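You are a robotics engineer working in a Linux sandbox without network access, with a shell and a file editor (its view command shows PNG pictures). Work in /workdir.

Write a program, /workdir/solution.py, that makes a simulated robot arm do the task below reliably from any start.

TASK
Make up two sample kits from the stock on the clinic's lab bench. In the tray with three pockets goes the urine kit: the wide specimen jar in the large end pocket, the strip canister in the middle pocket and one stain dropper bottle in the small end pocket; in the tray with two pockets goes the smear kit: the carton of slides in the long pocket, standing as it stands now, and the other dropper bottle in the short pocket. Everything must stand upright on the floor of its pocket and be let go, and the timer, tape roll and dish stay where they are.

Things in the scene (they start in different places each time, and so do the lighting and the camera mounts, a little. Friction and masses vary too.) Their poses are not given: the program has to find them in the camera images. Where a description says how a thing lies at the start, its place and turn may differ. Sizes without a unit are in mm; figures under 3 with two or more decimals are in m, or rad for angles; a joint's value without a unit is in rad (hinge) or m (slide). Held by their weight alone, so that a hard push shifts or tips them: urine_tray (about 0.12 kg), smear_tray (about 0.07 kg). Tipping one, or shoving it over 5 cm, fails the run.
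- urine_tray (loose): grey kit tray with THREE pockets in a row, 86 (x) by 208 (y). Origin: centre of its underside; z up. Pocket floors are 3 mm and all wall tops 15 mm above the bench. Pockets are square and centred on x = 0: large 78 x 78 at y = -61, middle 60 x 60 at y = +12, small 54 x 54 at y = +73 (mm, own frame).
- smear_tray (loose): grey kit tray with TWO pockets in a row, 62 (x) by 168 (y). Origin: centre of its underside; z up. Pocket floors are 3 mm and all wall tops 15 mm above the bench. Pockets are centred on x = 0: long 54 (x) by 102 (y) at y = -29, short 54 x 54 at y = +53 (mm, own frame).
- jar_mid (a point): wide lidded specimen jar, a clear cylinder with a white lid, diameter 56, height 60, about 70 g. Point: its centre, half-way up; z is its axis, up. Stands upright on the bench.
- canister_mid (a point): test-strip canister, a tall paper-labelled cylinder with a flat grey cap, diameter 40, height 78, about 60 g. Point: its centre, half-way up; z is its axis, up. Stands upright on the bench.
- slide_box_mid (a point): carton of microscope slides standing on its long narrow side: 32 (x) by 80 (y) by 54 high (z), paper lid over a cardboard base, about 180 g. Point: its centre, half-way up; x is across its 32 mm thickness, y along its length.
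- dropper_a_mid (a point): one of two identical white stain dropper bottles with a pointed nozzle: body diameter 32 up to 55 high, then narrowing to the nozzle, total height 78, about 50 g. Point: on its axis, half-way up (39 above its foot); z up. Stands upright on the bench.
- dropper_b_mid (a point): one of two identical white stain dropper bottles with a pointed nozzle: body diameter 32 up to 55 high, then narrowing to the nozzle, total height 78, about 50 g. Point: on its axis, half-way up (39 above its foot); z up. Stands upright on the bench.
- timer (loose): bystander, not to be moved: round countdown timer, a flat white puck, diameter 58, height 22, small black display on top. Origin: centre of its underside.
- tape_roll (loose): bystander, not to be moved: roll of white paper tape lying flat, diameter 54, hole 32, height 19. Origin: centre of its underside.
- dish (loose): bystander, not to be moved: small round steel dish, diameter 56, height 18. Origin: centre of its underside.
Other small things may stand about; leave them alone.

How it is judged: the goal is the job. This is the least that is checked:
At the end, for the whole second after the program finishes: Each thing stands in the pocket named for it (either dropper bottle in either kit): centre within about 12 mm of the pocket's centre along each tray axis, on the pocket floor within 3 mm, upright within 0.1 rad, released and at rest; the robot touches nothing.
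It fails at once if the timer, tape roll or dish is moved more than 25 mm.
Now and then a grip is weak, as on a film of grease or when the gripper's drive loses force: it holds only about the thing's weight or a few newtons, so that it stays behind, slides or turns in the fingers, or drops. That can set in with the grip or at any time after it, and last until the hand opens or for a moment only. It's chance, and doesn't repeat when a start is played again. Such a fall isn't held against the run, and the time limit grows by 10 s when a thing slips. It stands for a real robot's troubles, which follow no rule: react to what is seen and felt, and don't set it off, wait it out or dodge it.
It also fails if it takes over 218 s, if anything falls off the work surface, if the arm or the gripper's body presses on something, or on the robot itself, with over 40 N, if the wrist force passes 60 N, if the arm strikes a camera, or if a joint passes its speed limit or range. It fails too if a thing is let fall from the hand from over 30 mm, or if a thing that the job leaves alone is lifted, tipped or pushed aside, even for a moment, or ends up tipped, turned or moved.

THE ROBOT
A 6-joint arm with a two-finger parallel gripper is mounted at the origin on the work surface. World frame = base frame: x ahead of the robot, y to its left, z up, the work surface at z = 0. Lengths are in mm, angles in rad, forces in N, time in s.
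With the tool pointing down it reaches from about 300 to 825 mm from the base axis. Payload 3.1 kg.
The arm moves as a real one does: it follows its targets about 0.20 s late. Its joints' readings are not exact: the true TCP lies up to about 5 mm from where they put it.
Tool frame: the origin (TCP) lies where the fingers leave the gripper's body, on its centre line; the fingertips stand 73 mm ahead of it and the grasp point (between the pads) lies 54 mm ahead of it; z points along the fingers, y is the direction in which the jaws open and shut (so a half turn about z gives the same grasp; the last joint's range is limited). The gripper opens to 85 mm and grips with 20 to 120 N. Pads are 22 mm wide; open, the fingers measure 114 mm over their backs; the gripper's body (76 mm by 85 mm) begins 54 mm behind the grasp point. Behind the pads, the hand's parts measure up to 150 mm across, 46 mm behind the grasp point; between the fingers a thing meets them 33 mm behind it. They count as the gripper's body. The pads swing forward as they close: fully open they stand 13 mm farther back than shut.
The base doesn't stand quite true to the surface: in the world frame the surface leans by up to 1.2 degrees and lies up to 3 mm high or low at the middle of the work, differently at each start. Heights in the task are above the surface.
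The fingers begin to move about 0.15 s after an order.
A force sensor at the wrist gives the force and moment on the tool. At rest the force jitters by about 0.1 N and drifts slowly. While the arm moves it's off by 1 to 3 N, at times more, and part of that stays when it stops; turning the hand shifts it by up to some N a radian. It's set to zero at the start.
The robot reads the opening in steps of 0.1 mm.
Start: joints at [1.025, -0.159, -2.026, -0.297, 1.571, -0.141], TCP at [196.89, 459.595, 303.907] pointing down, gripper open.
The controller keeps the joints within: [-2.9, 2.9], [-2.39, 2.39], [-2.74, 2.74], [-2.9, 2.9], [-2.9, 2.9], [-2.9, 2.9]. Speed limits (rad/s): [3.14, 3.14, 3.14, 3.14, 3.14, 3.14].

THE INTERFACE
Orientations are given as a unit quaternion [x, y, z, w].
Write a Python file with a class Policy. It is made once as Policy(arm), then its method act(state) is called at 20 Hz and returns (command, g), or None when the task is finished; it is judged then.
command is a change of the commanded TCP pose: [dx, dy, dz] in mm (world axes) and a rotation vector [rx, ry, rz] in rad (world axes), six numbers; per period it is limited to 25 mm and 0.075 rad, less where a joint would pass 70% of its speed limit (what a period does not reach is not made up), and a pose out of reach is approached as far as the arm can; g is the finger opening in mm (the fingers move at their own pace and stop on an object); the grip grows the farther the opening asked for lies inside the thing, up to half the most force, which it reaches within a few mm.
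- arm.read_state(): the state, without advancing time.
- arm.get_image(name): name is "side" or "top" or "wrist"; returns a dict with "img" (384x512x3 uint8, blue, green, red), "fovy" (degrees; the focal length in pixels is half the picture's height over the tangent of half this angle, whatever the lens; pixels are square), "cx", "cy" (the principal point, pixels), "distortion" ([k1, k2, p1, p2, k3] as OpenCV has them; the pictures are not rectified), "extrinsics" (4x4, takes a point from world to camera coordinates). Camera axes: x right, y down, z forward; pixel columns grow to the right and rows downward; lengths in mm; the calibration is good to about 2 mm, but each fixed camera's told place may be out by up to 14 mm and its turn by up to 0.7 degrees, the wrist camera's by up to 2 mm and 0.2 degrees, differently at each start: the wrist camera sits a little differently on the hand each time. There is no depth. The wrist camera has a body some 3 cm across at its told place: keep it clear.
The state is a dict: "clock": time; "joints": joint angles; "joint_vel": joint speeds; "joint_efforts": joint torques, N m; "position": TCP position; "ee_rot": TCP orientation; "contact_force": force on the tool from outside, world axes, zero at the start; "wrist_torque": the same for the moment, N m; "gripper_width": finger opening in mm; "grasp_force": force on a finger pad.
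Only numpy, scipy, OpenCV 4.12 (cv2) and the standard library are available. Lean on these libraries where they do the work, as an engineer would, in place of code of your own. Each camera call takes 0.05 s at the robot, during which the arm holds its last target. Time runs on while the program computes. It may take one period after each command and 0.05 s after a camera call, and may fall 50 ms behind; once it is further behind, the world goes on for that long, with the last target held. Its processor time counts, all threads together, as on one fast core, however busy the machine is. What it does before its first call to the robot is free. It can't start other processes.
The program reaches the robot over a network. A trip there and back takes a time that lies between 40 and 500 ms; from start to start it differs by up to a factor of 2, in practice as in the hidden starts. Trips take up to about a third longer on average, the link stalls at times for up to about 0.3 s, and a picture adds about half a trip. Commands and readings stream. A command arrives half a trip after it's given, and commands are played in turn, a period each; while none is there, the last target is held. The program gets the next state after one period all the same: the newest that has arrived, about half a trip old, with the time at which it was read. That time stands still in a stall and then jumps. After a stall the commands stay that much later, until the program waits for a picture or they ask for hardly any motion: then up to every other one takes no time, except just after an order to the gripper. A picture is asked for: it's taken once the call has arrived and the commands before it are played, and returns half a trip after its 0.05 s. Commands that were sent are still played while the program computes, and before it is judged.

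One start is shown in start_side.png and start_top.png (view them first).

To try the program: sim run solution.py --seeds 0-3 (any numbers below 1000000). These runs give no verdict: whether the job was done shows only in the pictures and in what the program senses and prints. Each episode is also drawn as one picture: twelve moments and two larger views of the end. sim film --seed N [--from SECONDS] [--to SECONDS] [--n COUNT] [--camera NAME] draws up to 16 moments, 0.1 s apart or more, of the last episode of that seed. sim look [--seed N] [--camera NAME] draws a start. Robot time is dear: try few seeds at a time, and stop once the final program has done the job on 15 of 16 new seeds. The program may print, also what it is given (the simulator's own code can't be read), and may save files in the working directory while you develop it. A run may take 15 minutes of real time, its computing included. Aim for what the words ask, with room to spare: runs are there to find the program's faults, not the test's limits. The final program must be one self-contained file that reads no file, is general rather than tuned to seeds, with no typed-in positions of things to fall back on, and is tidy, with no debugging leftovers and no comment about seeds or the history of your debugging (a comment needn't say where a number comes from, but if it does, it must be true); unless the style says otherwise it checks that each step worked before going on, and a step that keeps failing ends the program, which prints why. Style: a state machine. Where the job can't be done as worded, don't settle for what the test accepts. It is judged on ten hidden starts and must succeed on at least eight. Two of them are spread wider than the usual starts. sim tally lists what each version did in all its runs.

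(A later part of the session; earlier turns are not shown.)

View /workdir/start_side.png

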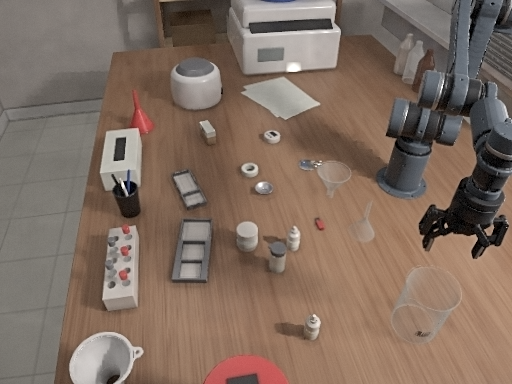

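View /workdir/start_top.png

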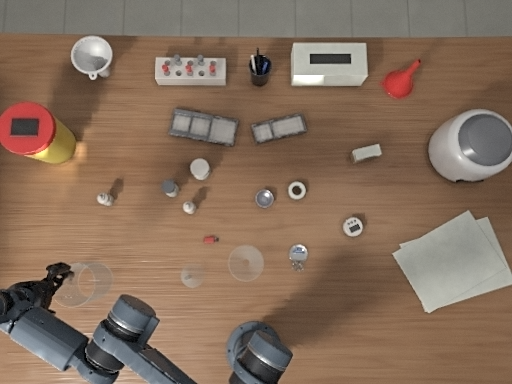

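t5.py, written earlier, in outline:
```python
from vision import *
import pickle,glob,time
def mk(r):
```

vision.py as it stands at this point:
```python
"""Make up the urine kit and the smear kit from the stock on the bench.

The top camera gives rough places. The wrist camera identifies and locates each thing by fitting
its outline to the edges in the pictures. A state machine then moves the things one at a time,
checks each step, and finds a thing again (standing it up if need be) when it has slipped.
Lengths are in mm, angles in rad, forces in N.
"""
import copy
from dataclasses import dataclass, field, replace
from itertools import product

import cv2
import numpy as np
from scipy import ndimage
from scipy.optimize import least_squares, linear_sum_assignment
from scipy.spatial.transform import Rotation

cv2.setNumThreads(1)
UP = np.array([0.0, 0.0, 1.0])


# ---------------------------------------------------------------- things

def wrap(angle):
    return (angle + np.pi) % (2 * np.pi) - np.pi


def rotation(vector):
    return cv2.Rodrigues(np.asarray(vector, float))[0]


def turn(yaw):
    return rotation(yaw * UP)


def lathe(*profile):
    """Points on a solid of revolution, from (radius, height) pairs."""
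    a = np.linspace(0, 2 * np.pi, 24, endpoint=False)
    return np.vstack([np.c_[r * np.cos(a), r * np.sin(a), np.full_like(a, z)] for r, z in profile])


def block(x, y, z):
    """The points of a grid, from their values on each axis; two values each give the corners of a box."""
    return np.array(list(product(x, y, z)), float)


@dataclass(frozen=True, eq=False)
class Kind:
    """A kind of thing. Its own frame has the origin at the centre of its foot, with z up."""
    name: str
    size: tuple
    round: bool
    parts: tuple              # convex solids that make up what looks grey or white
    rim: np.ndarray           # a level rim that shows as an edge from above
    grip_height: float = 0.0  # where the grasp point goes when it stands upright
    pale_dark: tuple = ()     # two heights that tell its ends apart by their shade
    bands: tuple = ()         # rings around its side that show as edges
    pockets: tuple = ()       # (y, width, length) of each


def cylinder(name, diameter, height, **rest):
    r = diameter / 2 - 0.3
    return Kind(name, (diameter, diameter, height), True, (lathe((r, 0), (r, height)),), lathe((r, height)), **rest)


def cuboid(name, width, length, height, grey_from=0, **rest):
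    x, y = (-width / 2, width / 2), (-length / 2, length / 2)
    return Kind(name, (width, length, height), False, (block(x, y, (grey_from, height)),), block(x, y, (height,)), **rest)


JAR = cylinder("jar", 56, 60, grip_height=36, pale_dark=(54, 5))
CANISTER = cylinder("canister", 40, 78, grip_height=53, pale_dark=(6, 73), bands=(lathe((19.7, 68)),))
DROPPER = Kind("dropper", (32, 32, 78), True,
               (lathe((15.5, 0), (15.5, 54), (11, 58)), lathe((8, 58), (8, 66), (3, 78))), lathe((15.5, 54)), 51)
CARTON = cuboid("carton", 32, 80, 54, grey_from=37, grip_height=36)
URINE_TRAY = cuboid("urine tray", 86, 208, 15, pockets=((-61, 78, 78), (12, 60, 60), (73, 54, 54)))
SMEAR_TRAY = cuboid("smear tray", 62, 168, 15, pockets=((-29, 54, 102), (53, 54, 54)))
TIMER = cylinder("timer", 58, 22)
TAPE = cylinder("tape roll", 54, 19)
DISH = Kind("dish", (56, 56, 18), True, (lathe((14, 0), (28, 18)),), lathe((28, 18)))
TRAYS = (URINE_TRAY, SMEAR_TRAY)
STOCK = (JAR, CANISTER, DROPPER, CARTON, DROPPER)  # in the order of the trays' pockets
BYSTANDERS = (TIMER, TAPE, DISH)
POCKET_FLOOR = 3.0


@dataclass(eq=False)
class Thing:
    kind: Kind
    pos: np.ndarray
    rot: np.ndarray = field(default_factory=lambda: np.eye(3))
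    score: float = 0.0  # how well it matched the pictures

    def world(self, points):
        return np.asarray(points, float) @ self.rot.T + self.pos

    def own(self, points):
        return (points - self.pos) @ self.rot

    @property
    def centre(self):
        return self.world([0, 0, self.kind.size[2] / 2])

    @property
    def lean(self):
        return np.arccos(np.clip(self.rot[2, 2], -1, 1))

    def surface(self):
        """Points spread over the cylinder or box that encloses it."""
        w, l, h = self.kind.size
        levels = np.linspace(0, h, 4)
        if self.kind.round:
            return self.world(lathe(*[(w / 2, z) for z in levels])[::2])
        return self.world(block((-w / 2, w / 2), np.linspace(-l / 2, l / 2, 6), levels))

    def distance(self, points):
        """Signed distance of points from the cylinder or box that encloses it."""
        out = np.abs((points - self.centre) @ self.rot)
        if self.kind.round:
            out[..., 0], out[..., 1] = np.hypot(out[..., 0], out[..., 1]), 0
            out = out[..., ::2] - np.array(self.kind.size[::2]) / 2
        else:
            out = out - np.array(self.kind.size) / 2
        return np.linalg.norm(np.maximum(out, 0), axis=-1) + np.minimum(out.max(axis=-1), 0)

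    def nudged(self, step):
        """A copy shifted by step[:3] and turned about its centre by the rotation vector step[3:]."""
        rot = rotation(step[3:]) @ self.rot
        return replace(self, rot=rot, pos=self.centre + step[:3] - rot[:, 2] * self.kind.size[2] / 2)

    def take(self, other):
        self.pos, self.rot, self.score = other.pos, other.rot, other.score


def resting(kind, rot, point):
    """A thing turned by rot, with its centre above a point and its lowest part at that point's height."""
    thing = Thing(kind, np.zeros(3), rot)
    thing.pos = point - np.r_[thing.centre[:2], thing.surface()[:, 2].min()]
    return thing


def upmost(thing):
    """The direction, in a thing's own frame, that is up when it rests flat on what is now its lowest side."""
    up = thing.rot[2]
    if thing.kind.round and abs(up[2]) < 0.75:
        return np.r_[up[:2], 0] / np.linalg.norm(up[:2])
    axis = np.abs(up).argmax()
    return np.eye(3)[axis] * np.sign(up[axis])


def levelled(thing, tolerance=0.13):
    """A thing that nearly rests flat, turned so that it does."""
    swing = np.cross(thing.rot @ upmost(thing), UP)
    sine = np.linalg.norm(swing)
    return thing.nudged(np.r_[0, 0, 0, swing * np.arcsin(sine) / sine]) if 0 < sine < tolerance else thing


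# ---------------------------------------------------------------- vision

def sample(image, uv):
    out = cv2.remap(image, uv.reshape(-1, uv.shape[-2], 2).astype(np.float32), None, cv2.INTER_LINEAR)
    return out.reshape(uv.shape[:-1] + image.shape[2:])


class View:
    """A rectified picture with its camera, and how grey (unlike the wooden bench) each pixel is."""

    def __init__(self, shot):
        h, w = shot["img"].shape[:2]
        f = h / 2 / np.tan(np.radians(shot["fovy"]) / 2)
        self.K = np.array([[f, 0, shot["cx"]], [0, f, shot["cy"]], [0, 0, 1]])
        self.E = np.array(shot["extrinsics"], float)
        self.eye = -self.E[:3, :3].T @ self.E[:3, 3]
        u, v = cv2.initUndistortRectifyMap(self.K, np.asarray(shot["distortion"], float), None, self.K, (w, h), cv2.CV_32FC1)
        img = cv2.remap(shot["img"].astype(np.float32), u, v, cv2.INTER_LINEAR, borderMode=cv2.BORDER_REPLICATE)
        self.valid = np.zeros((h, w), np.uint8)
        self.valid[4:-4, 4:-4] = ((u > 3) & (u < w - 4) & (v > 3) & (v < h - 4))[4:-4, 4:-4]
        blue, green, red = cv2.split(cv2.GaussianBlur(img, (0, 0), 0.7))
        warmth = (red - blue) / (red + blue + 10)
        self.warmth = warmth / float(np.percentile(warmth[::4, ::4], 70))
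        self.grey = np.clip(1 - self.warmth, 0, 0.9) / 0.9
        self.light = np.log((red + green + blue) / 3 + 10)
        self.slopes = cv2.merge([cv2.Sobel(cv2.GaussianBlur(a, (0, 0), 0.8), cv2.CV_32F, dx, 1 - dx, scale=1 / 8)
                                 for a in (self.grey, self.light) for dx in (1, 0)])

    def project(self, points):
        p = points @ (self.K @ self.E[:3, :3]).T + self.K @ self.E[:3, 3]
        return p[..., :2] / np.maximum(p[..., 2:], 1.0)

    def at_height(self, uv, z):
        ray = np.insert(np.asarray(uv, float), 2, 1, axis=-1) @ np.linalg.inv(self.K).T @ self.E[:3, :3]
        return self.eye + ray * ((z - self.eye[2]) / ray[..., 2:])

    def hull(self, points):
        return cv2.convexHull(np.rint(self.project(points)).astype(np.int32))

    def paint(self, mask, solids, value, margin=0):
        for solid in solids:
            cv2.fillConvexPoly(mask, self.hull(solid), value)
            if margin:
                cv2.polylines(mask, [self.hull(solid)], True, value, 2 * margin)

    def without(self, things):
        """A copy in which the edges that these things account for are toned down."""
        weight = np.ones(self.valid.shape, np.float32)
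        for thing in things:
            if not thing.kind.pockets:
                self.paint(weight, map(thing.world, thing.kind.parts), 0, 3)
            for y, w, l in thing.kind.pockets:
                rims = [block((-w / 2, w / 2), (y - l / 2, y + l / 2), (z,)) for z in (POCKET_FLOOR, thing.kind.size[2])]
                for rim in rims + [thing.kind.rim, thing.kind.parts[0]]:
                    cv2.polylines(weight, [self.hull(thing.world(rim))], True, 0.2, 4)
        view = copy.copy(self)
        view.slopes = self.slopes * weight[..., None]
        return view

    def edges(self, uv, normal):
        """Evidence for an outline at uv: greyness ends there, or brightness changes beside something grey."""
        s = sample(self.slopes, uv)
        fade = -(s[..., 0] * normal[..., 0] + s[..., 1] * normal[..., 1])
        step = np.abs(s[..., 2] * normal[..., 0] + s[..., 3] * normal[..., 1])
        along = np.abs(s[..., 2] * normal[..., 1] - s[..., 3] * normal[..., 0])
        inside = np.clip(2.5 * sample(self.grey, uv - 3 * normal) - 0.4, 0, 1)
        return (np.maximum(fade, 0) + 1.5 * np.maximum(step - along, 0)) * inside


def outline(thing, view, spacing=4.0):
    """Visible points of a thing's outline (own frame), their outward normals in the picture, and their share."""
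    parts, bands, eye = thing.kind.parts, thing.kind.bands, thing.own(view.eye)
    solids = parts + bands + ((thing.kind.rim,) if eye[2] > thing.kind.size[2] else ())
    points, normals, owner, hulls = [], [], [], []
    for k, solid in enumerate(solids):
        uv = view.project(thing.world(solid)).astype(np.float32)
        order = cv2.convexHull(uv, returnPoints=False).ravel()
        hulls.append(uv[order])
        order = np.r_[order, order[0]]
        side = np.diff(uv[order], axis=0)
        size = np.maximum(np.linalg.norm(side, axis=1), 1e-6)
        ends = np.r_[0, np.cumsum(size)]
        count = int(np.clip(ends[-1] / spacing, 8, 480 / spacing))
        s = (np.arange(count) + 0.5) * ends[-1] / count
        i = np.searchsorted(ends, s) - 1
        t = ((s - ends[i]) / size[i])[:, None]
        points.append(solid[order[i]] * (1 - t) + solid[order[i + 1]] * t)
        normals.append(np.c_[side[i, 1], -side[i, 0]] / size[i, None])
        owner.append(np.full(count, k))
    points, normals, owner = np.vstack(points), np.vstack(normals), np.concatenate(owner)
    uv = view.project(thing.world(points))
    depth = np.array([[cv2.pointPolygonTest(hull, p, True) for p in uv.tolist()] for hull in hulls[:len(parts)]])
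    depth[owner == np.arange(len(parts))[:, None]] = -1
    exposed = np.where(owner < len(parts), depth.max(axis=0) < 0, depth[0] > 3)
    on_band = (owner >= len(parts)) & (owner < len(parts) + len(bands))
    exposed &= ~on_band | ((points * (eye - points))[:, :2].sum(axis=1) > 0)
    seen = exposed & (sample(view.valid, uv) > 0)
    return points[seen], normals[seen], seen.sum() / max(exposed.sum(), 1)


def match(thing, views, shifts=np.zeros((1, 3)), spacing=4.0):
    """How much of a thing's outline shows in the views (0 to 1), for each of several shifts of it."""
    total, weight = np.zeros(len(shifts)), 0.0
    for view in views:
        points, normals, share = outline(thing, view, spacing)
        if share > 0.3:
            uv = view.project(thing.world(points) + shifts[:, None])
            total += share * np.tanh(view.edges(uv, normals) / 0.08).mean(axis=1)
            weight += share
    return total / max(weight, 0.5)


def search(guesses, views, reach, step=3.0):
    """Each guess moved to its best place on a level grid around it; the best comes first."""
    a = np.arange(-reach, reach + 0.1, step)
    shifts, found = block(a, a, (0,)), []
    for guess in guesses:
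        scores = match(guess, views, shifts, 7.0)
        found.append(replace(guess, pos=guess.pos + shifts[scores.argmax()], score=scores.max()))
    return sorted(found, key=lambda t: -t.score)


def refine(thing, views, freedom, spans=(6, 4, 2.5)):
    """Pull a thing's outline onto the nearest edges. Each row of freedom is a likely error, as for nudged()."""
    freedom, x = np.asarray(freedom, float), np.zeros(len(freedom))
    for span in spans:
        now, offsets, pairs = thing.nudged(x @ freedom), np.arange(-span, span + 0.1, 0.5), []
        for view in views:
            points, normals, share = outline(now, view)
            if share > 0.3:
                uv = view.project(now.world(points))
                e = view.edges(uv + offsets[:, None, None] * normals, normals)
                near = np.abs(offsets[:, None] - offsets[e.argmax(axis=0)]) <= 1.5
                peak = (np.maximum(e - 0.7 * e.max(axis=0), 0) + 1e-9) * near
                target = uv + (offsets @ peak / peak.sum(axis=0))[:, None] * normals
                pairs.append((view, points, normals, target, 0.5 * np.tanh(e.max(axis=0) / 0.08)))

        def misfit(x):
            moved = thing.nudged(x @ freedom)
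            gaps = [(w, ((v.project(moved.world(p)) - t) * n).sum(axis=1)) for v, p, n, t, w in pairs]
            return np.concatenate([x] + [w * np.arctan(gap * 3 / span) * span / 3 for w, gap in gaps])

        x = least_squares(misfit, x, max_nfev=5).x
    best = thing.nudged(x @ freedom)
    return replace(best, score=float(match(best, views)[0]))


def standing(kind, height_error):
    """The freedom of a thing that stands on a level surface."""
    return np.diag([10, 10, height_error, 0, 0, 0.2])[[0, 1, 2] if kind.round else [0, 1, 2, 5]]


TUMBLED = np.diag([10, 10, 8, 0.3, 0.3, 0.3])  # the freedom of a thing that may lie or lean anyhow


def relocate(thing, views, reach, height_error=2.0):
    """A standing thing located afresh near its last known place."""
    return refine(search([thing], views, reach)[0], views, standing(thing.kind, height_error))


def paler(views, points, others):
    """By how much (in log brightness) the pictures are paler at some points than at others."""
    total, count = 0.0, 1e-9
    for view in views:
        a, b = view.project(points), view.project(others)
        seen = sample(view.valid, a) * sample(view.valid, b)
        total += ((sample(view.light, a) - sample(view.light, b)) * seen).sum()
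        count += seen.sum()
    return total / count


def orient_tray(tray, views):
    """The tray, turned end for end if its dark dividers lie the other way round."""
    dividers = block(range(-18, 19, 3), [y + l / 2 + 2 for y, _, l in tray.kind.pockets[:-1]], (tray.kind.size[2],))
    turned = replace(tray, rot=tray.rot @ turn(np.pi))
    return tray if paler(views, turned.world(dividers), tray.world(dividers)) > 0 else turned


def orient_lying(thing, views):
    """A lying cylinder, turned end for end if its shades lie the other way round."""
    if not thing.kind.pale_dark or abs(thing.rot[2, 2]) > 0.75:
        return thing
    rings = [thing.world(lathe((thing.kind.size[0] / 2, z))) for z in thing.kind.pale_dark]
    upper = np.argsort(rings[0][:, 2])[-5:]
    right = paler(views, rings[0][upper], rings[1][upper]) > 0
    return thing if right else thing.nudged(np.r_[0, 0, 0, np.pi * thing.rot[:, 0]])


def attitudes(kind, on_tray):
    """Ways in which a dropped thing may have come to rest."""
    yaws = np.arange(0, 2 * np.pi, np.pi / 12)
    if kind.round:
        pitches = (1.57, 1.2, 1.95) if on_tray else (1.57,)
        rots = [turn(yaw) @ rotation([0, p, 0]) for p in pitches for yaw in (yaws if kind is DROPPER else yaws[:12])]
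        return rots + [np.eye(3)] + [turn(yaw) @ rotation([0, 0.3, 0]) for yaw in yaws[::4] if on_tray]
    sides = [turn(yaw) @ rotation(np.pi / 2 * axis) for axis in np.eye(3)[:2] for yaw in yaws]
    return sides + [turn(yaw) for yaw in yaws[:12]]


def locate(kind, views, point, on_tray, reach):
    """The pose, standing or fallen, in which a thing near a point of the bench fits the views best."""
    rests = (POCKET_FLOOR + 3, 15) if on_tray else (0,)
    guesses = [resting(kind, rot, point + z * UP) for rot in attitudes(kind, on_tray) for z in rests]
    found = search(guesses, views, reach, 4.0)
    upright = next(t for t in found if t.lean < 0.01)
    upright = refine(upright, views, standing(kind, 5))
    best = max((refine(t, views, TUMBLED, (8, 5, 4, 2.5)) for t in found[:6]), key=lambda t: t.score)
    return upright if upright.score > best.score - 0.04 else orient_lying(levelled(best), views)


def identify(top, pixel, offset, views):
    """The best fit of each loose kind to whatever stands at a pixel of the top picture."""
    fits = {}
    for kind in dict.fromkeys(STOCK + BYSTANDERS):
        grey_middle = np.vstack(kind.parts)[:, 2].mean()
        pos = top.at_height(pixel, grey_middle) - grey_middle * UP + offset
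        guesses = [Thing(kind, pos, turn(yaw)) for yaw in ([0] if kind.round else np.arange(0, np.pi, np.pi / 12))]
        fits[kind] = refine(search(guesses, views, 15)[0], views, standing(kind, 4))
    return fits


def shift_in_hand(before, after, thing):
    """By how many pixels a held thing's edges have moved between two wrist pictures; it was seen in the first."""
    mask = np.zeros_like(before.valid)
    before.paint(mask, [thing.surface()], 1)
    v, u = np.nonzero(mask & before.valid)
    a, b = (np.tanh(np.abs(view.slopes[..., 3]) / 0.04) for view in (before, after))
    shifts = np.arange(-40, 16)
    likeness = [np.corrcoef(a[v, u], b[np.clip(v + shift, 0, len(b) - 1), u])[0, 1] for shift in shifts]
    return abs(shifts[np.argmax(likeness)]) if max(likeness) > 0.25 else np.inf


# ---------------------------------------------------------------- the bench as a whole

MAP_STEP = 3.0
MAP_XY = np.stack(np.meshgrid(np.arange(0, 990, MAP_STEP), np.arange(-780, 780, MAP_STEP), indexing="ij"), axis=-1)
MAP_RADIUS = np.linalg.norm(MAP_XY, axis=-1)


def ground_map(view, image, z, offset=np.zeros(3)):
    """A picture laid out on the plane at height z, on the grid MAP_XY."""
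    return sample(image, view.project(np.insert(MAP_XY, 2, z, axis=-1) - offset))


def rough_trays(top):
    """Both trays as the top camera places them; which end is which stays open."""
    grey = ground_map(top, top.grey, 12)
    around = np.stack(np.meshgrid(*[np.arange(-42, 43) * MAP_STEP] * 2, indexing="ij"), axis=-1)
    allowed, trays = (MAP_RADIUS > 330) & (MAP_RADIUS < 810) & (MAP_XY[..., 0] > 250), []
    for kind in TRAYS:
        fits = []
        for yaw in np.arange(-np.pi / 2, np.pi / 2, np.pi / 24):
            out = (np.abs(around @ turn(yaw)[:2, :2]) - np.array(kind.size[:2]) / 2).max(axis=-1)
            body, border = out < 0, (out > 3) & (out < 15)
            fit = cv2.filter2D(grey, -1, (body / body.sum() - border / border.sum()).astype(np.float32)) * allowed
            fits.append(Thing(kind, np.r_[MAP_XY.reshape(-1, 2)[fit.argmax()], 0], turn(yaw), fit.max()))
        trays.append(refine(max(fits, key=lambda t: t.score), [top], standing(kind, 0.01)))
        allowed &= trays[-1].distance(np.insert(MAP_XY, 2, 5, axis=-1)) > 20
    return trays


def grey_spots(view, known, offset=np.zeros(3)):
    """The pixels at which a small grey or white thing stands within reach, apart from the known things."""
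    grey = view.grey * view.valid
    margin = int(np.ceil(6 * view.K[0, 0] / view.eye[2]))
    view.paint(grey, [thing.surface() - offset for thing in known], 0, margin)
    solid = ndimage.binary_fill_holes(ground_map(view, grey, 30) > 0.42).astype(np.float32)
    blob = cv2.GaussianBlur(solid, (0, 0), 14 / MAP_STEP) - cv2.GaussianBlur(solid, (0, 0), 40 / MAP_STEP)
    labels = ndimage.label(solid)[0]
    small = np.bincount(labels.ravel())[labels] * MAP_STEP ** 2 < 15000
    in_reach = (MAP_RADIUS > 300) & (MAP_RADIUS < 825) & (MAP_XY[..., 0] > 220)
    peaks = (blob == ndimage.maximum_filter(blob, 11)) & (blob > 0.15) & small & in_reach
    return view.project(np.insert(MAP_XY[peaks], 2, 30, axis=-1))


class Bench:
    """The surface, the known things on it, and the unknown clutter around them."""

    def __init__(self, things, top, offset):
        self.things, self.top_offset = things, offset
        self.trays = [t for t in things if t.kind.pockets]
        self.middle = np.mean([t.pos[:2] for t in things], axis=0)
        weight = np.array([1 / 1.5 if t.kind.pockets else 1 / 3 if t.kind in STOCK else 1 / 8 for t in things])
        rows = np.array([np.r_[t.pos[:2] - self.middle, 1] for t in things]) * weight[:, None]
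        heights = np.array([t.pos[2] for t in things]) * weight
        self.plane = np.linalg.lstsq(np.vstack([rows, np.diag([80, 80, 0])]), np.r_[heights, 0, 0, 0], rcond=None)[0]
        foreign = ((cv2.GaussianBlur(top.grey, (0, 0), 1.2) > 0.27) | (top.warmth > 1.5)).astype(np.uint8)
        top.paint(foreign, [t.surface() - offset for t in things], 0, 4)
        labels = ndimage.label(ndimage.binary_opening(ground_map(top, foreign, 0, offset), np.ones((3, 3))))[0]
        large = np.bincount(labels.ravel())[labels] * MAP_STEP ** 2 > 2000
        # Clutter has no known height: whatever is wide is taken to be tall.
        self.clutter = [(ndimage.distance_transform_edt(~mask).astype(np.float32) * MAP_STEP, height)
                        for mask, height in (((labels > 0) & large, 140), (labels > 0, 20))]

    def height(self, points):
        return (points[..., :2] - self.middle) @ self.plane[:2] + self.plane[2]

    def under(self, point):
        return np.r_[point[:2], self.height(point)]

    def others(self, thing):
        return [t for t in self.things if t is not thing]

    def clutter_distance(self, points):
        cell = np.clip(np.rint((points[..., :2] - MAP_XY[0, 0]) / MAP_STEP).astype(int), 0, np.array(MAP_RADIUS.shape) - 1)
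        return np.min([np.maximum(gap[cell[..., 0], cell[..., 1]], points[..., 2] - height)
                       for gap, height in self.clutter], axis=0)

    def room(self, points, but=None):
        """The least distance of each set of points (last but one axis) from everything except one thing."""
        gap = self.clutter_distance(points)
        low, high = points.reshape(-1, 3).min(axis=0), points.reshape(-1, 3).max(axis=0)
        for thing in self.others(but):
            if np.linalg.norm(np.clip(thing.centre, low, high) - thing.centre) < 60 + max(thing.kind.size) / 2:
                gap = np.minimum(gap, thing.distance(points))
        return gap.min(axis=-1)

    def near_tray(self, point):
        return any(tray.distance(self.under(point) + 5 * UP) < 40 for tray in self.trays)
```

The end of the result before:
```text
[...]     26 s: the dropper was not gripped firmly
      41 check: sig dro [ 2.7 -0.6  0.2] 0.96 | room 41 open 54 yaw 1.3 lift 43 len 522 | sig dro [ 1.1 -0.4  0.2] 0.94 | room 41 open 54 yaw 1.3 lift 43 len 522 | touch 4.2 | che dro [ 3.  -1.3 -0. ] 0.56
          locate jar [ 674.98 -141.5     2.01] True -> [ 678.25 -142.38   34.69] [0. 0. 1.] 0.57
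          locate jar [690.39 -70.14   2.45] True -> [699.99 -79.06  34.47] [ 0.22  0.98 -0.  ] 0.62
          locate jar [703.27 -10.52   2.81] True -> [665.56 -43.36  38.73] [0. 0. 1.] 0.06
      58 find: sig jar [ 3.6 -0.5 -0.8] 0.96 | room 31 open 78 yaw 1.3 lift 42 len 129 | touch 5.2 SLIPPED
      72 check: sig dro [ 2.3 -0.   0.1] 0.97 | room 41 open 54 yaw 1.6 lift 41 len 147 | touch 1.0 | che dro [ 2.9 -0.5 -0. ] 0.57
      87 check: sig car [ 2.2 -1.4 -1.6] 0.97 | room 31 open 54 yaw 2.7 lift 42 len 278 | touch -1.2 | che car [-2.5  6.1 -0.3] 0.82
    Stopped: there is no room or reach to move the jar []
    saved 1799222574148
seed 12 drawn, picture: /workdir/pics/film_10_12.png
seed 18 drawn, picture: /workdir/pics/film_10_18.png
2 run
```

```bash
cd /workdir; cat > show.py <<'E'
import cv2,numpy as np,pickle,glob,sys
np.set_printoptions(precision=2,suppress=True,linewidth=200)
f=min(glob.glob('data/r_*'),key=lambda f:abs(int(f[7:-4])-int(sys.argv[1])))
rec,log,things=pickle.load(open(f,'rb'))
t0,t1=float(sys.argv[2]),float(sys.argv[3])
I=[]
for r in rec:
    if t0<=r['st']['clock']<=t1:
        im=r['img'].copy(); cv2.putText(im,'%s %.1f'%(r['tag'],r['st']['clock']),(5,20),0,.6,(0,255,255),2); I.append(im)
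I=I[:16]; I+=[I[0]*0]*(-len(I)%4)
cv2.imwrite('m.png',np.vstack([np.hstack(I[i:i+4]) for i in range(0,len(I),4)]))
if len(sys.argv)>4:
    for s in log:
        if float(sys.argv[4])<=s['clock']<=float(sys.argv[5]): print(s['tag'],round(s['clock'],2),s['position'],round(s['gripper_width'],1),round(s['grasp_force'],1),s['contact_force'])
E
python3 show.py 1799222574148 42 90 48.5 53 | awk 'NR%2'
```

View /workdir/m.png

```text
lower 48.54 [ 665.12 -169.82  133.63] 54.7 64.5 [ 0.28 -0.57 -1.39]
lower 48.64 [ 669.83 -151.71  133.5 ] 54.7 64.5 [-0.61 -0.41 -0.43]
lower 48.72 [ 673.36 -141.19  133.82] 54.7 64.5 [ 0.05 -0.3  -0.65]
lower 48.83 [ 674.3  -140.78  133.23] 54.7 64.5 [-0.17 -1.02 -0.8 ]
lower 48.92 [ 674.81 -140.18  132.74] 54.7 64.5 [ 0.06 -0.54 -0.82]
lower 49.01 [ 674.9  -140.6   132.47] 54.7 64.5 [ 0.12 -0.81 -0.71]
lower 49.12 [ 675.05 -140.57  132.3 ] 54.7 64.5 [ 0.14 -0.54 -0.73]
lower 49.24 [ 675.   -140.69  131.82] 54.7 64.5 [-0.   -0.68 -0.61]
lower 49.34 [ 674.87 -140.75  131.  ] 54.7 64.5 [-0.25 -0.57 -0.66]
lower 49.43 [ 674.75 -140.66  130.14] 54.7 64.5 [ 0.12 -0.4  -0.87]
lower 49.53 [ 674.75 -140.69  129.31] 54.7 64.5 [-0.01 -0.46 -0.69]
lower 49.61 [ 675.09 -140.86  129.28] 54.7 64.5 [ 0.06 -0.8  -0.46]
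lower 49.74 [ 675.44 -140.95  128.68] 54.7 64.5 [-0.03 -0.75 -0.7 ]
lower 49.81 [ 675.59 -140.96  128.34] 54.7 64.5 [ 0.04 -0.63 -0.66]
lower 49.94 [ 675.84 -141.04  127.6 ] 54.7 64.5 [ 0.09 -0.46 -0.72]
lower 50.03 [ 675.98 -141.13  127.07] 54.7 64.5 [ 0.03 -0.47 -0.74]
lower 50.14 [ 676.14 -141.16  126.42] 54.7 64.5 [-0.01 -0.59 -0.58]
lower 50.24 [ 676.29 -141.17  125.82] 54.7 64.5 [-0.16 -0.65 -0.74]
lower 50.33 [ 676.07 -141.25  124.94] 54.7 64.5 [ 0.02 -0.45 -0.78]
lower 50.43 [ 675.57 -141.09  123.36] 54.7 64.5 [ 0.02 -0.51 -0.68]
lower 50.54 [ 675.29 -141.52  122.3 ] 54.7 64.5 [ 0.26 -0.85 -0.7 ]
lower 50.63 [ 675.14 -141.64  121.42] 54.7 64.5 [ 0.06 -0.55 -0.37]
lower 50.74 [ 675.07 -141.67  120.47] 54.7 64.5 [-0.09 -0.75 -0.78]
lower 50.83 [ 675.03 -141.64  119.69] 54.7 64.5 [-0.12 -0.62 -0.68]
lower 50.93 [ 675.01 -141.63  118.86] 54.7 64.5 [ 0.06 -0.93 -0.66]
lower 51.0 [ 674.99 -141.65  118.3 ] 54.7 64.5 [-0.01 -0.82 -0.44]
lower 51.14 [ 674.98 -141.63  117.15] 54.7 64.5 [ 0.06 -0.77 -0.64]
lower 51.23 [ 674.98 -141.63  116.43] 54.7 64.5 [ 0.33 -0.76 -0.55]
lower 51.33 [ 674.97 -141.63  115.68] 54.7 64.5 [-0.03 -0.88 -0.62]
lower 51.42 [ 674.97 -141.63  114.88] 54.7 64.5 [ 0.11 -0.81 -0.7 ]
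lower 51.53 [ 674.96 -141.62  113.99] 54.7 64.5 [-0.18 -0.64 -0.73]
lower 51.64 [ 674.97 -141.63  113.14] 54.7 64.5 [-0.24 -0.5  -0.86]
lower 51.74 [ 674.96 -141.63  112.33] 54.7 64.5 [-0.14 -0.59 -0.91]
lower 51.84 [ 674.97 -141.63  111.54] 54.7 64.5 [ 0.02 -0.66 -0.62]
lower 51.92 [ 674.97 -141.62  110.94] 54.7 64.5 [ 0.11 -0.57 -0.69]
lower 52.04 [ 674.97 -141.62  109.94] 54.7 64.5 [ 0.01 -0.52 -0.6 ]
lower 52.13 [ 674.97 -141.63  109.21] 54.7 64.5 [-0.   -0.66 -0.72]
lower 52.24 [ 674.97 -141.63  108.34] 54.7 64.5 [-0.07 -0.76 -0.62]
lower 52.34 [ 674.97 -141.63  107.55] 54.7 64.5 [-0.17 -0.8  -0.65]
lower 52.44 [ 674.97 -141.63  106.74] 54.7 64.5 [-0.25 -0.65 -0.71]
lower 52.53 [ 674.97 -141.62  106.01] 54.7 64.5 [-0.08 -0.73 -0.81]
lower 52.62 [ 674.97 -141.63  105.29] 54.7 64.5 [-0.06 -0.92 -0.68]
lower 52.71 [ 674.96 -141.63  104.6 ] 54.7 64.5 [ 0.05 -0.83 -0.67]
lower 52.83 [ 674.96 -141.63  103.67] 54.7 64.5 [-0.01 -0.87 -0.55]
lower 52.9 [ 674.97 -141.63  103.08] 54.7 64.5 [-0.1  -0.9  -0.62]
```

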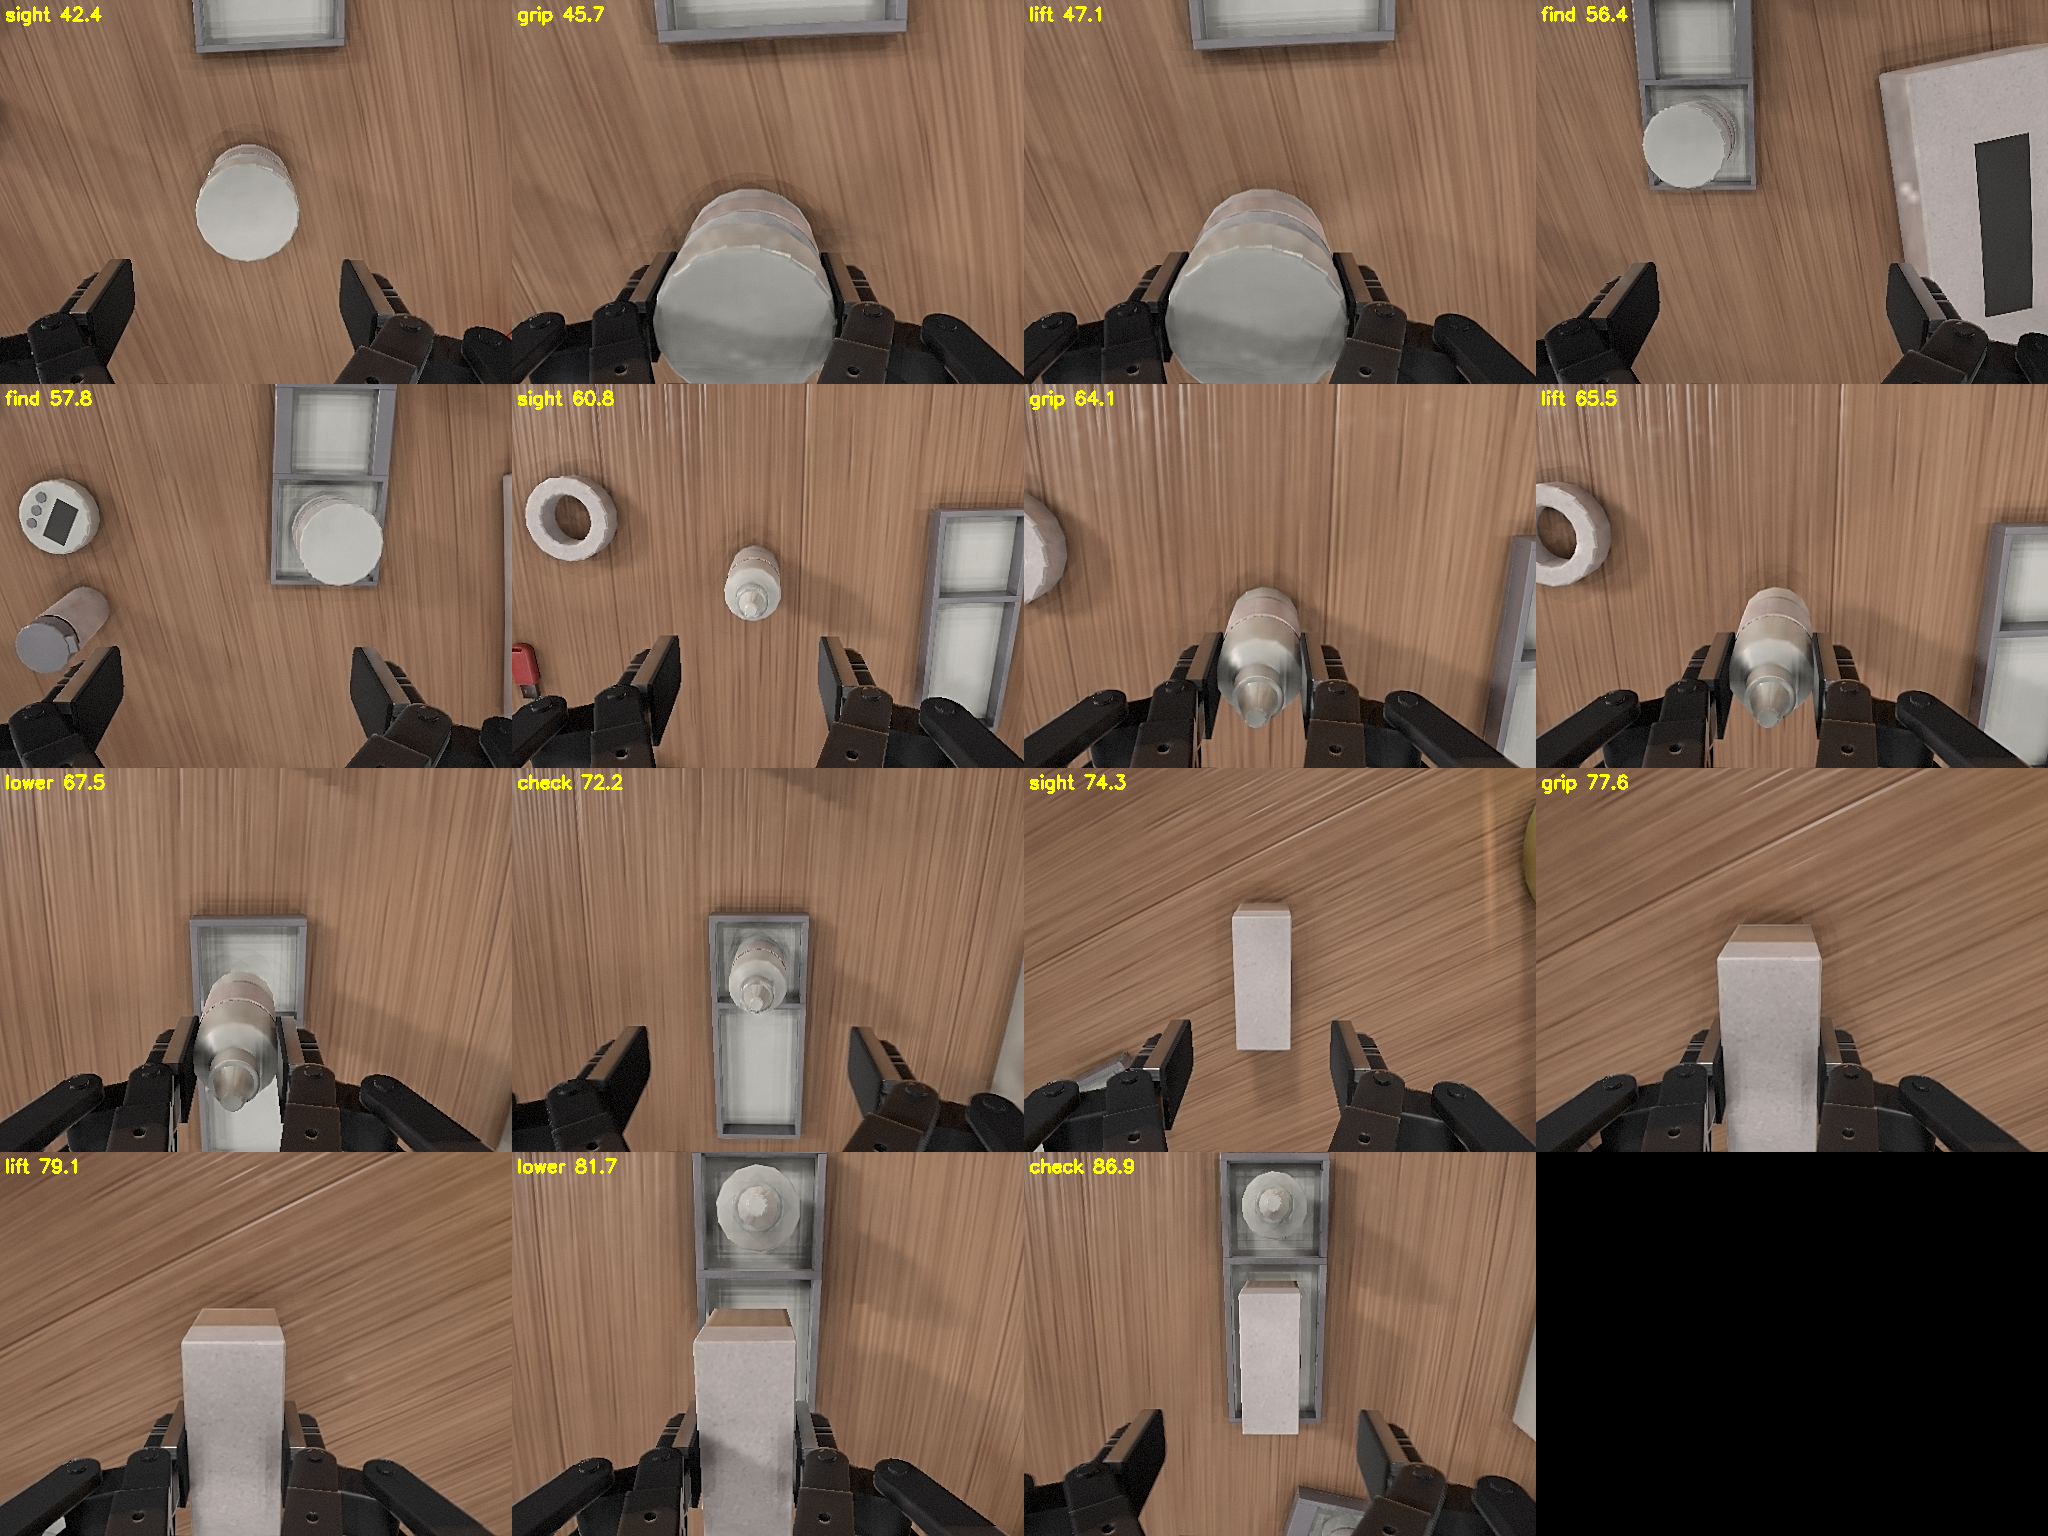

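```bash
cd /workdir; python3 - <<'E'
s=open('vision.py').read()
a=s.index("    def without(self"); b=s.index("    def edges(self")
s=s[:a]+'''    def without(self, things):
        """A copy in which the hand's edges, and those that these things account for, count for next to nothing."""
        limit = self.valid.astype(np.float32)
        for thing in things:
            for y, w, l in thing.kind.pockets:
                rims = [block((-w / 2, w / 2), (y - l / 2, y + l / 2), (z,)) for z in (POCKET_FLOOR, thing.kind.size[2])]
                for rim in rims + [thing.kind.rim, thing.kind.parts[0]]:
                    cv2.polylines(limit, [self.hull(thing.world(rim))], True, 0.01, 4)
        self.paint(limit, [thing.surface() for thing in things if not thing.kind.pockets], 0, 3)
        view = copy.copy(self)
        strength = np.maximum(np.linalg.norm(self.slopes, axis=-1), 1e-6)
        view.slopes = self.slopes * np.minimum(limit * self.valid / strength, 1)[..., None]
        return view

'''+s[b:]
s=s.replace('''    total, weight = np.zeros(len(shifts)), 0.0
''','''    total, weight, fullest = np.zeros(len(shifts)), 0.0, 0.0
''').replace('''            weight += share
    return total / max(weight, 0.5)
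''','''            weight, fullest = weight + share, max(fullest, share)
    return total / max(weight, 0.3) * min(fullest / 0.8, 1)
''')
open('vision.py','w').write(s)
E
cat > t6.py <<'E'
from t5 import *
import sys
def load(key):
    f=min(glob.glob('data/r_*'),key=lambda f:abs(int(f[7:-4])-key)); return pickle.load(open(f,'rb'))
KN={k.name:k for k in STOCK+TRAYS+BYSTANDERS}
if __name__=='__main__':
    rec,log,th=load(1799222574148)
    T=[Thing(KN[n],p,r) for n,p,r in th]; V=[mk(r) for r in rec if r['tag']=='find']
    W=[v.without([t for t in T if t.kind is not JAR]) for v in V]
    for y in (-61,12): 
        t=locate(JAR,W,T[0].world([0,y,0]),True,36); print('jar',t.centre,t.rot[:,2],t.score)
    rec,log=pickle.load(open(sorted(glob.glob('data/v2_*'))[-1],'rb'))
    F=[r for r in rec if r['tag'].startswith('find')]
    trays=[Thing(URINE_TRAY,np.array([548.12,-88.34,-2.36]),turn(-.12)),Thing(SMEAR_TRAY,np.array([597.51,234.66,-1.31]),turn(-.25))]
    out=[]
    for i,kind in ((1,CANISTER),(3,DROPPER)):
        V=[mk(r) for r in F[2*i:2*i+2]]; tr=relocate(trays[i//2],V,9); W=[v.without([tr]) for v in V]
        t=locate(kind,W,tr.world([10,-30 if i==1 else 0,0]),True,36); print(kind.name,t.centre,t.rot[:,2],t.score)
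        out+=[draw(v,[t],sz=150) for v in V]
        for y in (-60,70): print('  decoy',[round(locate(k,[v.without([t]) for v in W],tr.world([0,y,0]),True,36).score,2) for k in (JAR,CANISTER,DROPPER,CARTON)])
        if i==3:
            g=resting(DROPPER,turn(-1.95)@rotation([0,1.95,0]),np.array([612,232,3.]))
            g=refine(search([g],W,12,2)[0],W,TUMBLED,(8,5,4,2.5)); print('true?',g.centre,g.rot[:,2],g.score); out+=[draw(v,[g],sz=150) for v in V]
    rec,log,th=load(1799222572547)
    T=[Thing(KN[n],p,r) for n,p,r in th]
    for r in rec:
        if r['tag'] in('inspect','check'):
            v=mk(r)
            for tr in T[:2]:
                if outline(tr,v)[2]>.6:
                    f=relocate(tr,[v],9,.5); print(r['tag'],tr.kind.name,tr.own(f.pos),round(f.score,2),[(t.kind.name,f.own(x.pos),round(x.score,2)) for t in T[2:7] if tr.distance(t.pos)<0 for x in [relocate(t,[v.without([f])],9,.5)]])
            if r['tag']=='inspect': out.append(draw(v,T[:7],c=(256,150),sz=225,k=2))
    cv2.imwrite('m.png',np.vstack([np.hstack(out[i:i+4]) for i in (0,4)]))
E
OMP_NUM_THREADS=1 python3 t6.py
```

View /workdir/m.png

```text
jar [ 678.29 -142.34   34.89] [0. 0. 1.] 0.4603973925113678
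jar [686.73 -75.62  38.81] [0.22 0.98 0.  ] 0.6064539110626687
canister [ 565.9  -132.76   25.91] [-0.68 -0.7  -0.2 ] 0.5598277151584625
  decoy [0.34, 0.29, 0.31, 0.31]
  decoy [0.47, 0.28, 0.33, 0.45]
dropper [601.5  222.57  48.86] [ 0.17  0.93 -0.32] 0.32126981019973755
  decoy [0.31, 0.23, 0.24, 0.28]
  decoy [0.29, 0.25, 0.22, 0.29]
true? [610.95 231.7   24.27] [-0.36 -0.85 -0.39] 0.3865121901035309
check smear tray [-2.06 -0.21  0.03] 0.98 [('carton', array([ -0.85, -29.61,   2.7 ]), 0.77), ('dropper', array([ 1.57, 48.94,  2.92]), 0.22)]
check urine tray [-0.84 -1.55 -0.1 ] 1.0 [('jar', array([  6.22, -60.72,   3.08]), 0.24), ('canister', array([ 2.  , 12.43,  3.03]), 0.5), ('dropper', array([ 1.63, 72.52,  3.11]), 0.15)]
check urine tray [-0.37  0.97  0.02] 0.89 [('jar', array([  1.66, -61.59,   2.72]), 0.62), ('canister', array([1.89, 7.61, 2.87]), 0.47), ('dropper', array([-4.97, 63.41,  2.99]), 0.0)]
check urine tray [-1.23 -1.36 -0.22] 0.72 [('jar', array([ -5.48, -69.37,   3.16]), 0.0), ('canister', array([ 1.83, 13.89,  3.17]), 0.39), ('dropper', array([ 2.69, 75.46,  3.23]), 0.6)]
check smear tray [-2.37 -1.84  0.04] 0.87 [('carton', array([ -0.93, -28.48,   2.7 ]), 0.82), ('dropper', array([-0.01, 54.84,  2.91]), 0.61)]
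inspect smear tray [-2.14 -1.03  0.  ] 0.99 [('carton', array([ -1.  , -27.72,   2.85]), 0.84), ('dropper', array([-0.  , 54.96,  2.95]), 0.58)]
inspect urine tray [-0.82 -0.89  0.01] 0.97 [('jar', array([  1.48, -59.49,   2.87]), 0.83), ('canister', array([ 1.03, 13.25,  2.96]), 0.41), ('dropper', array([ 2.84, 75.56,  3.01]), 0.59)]
```

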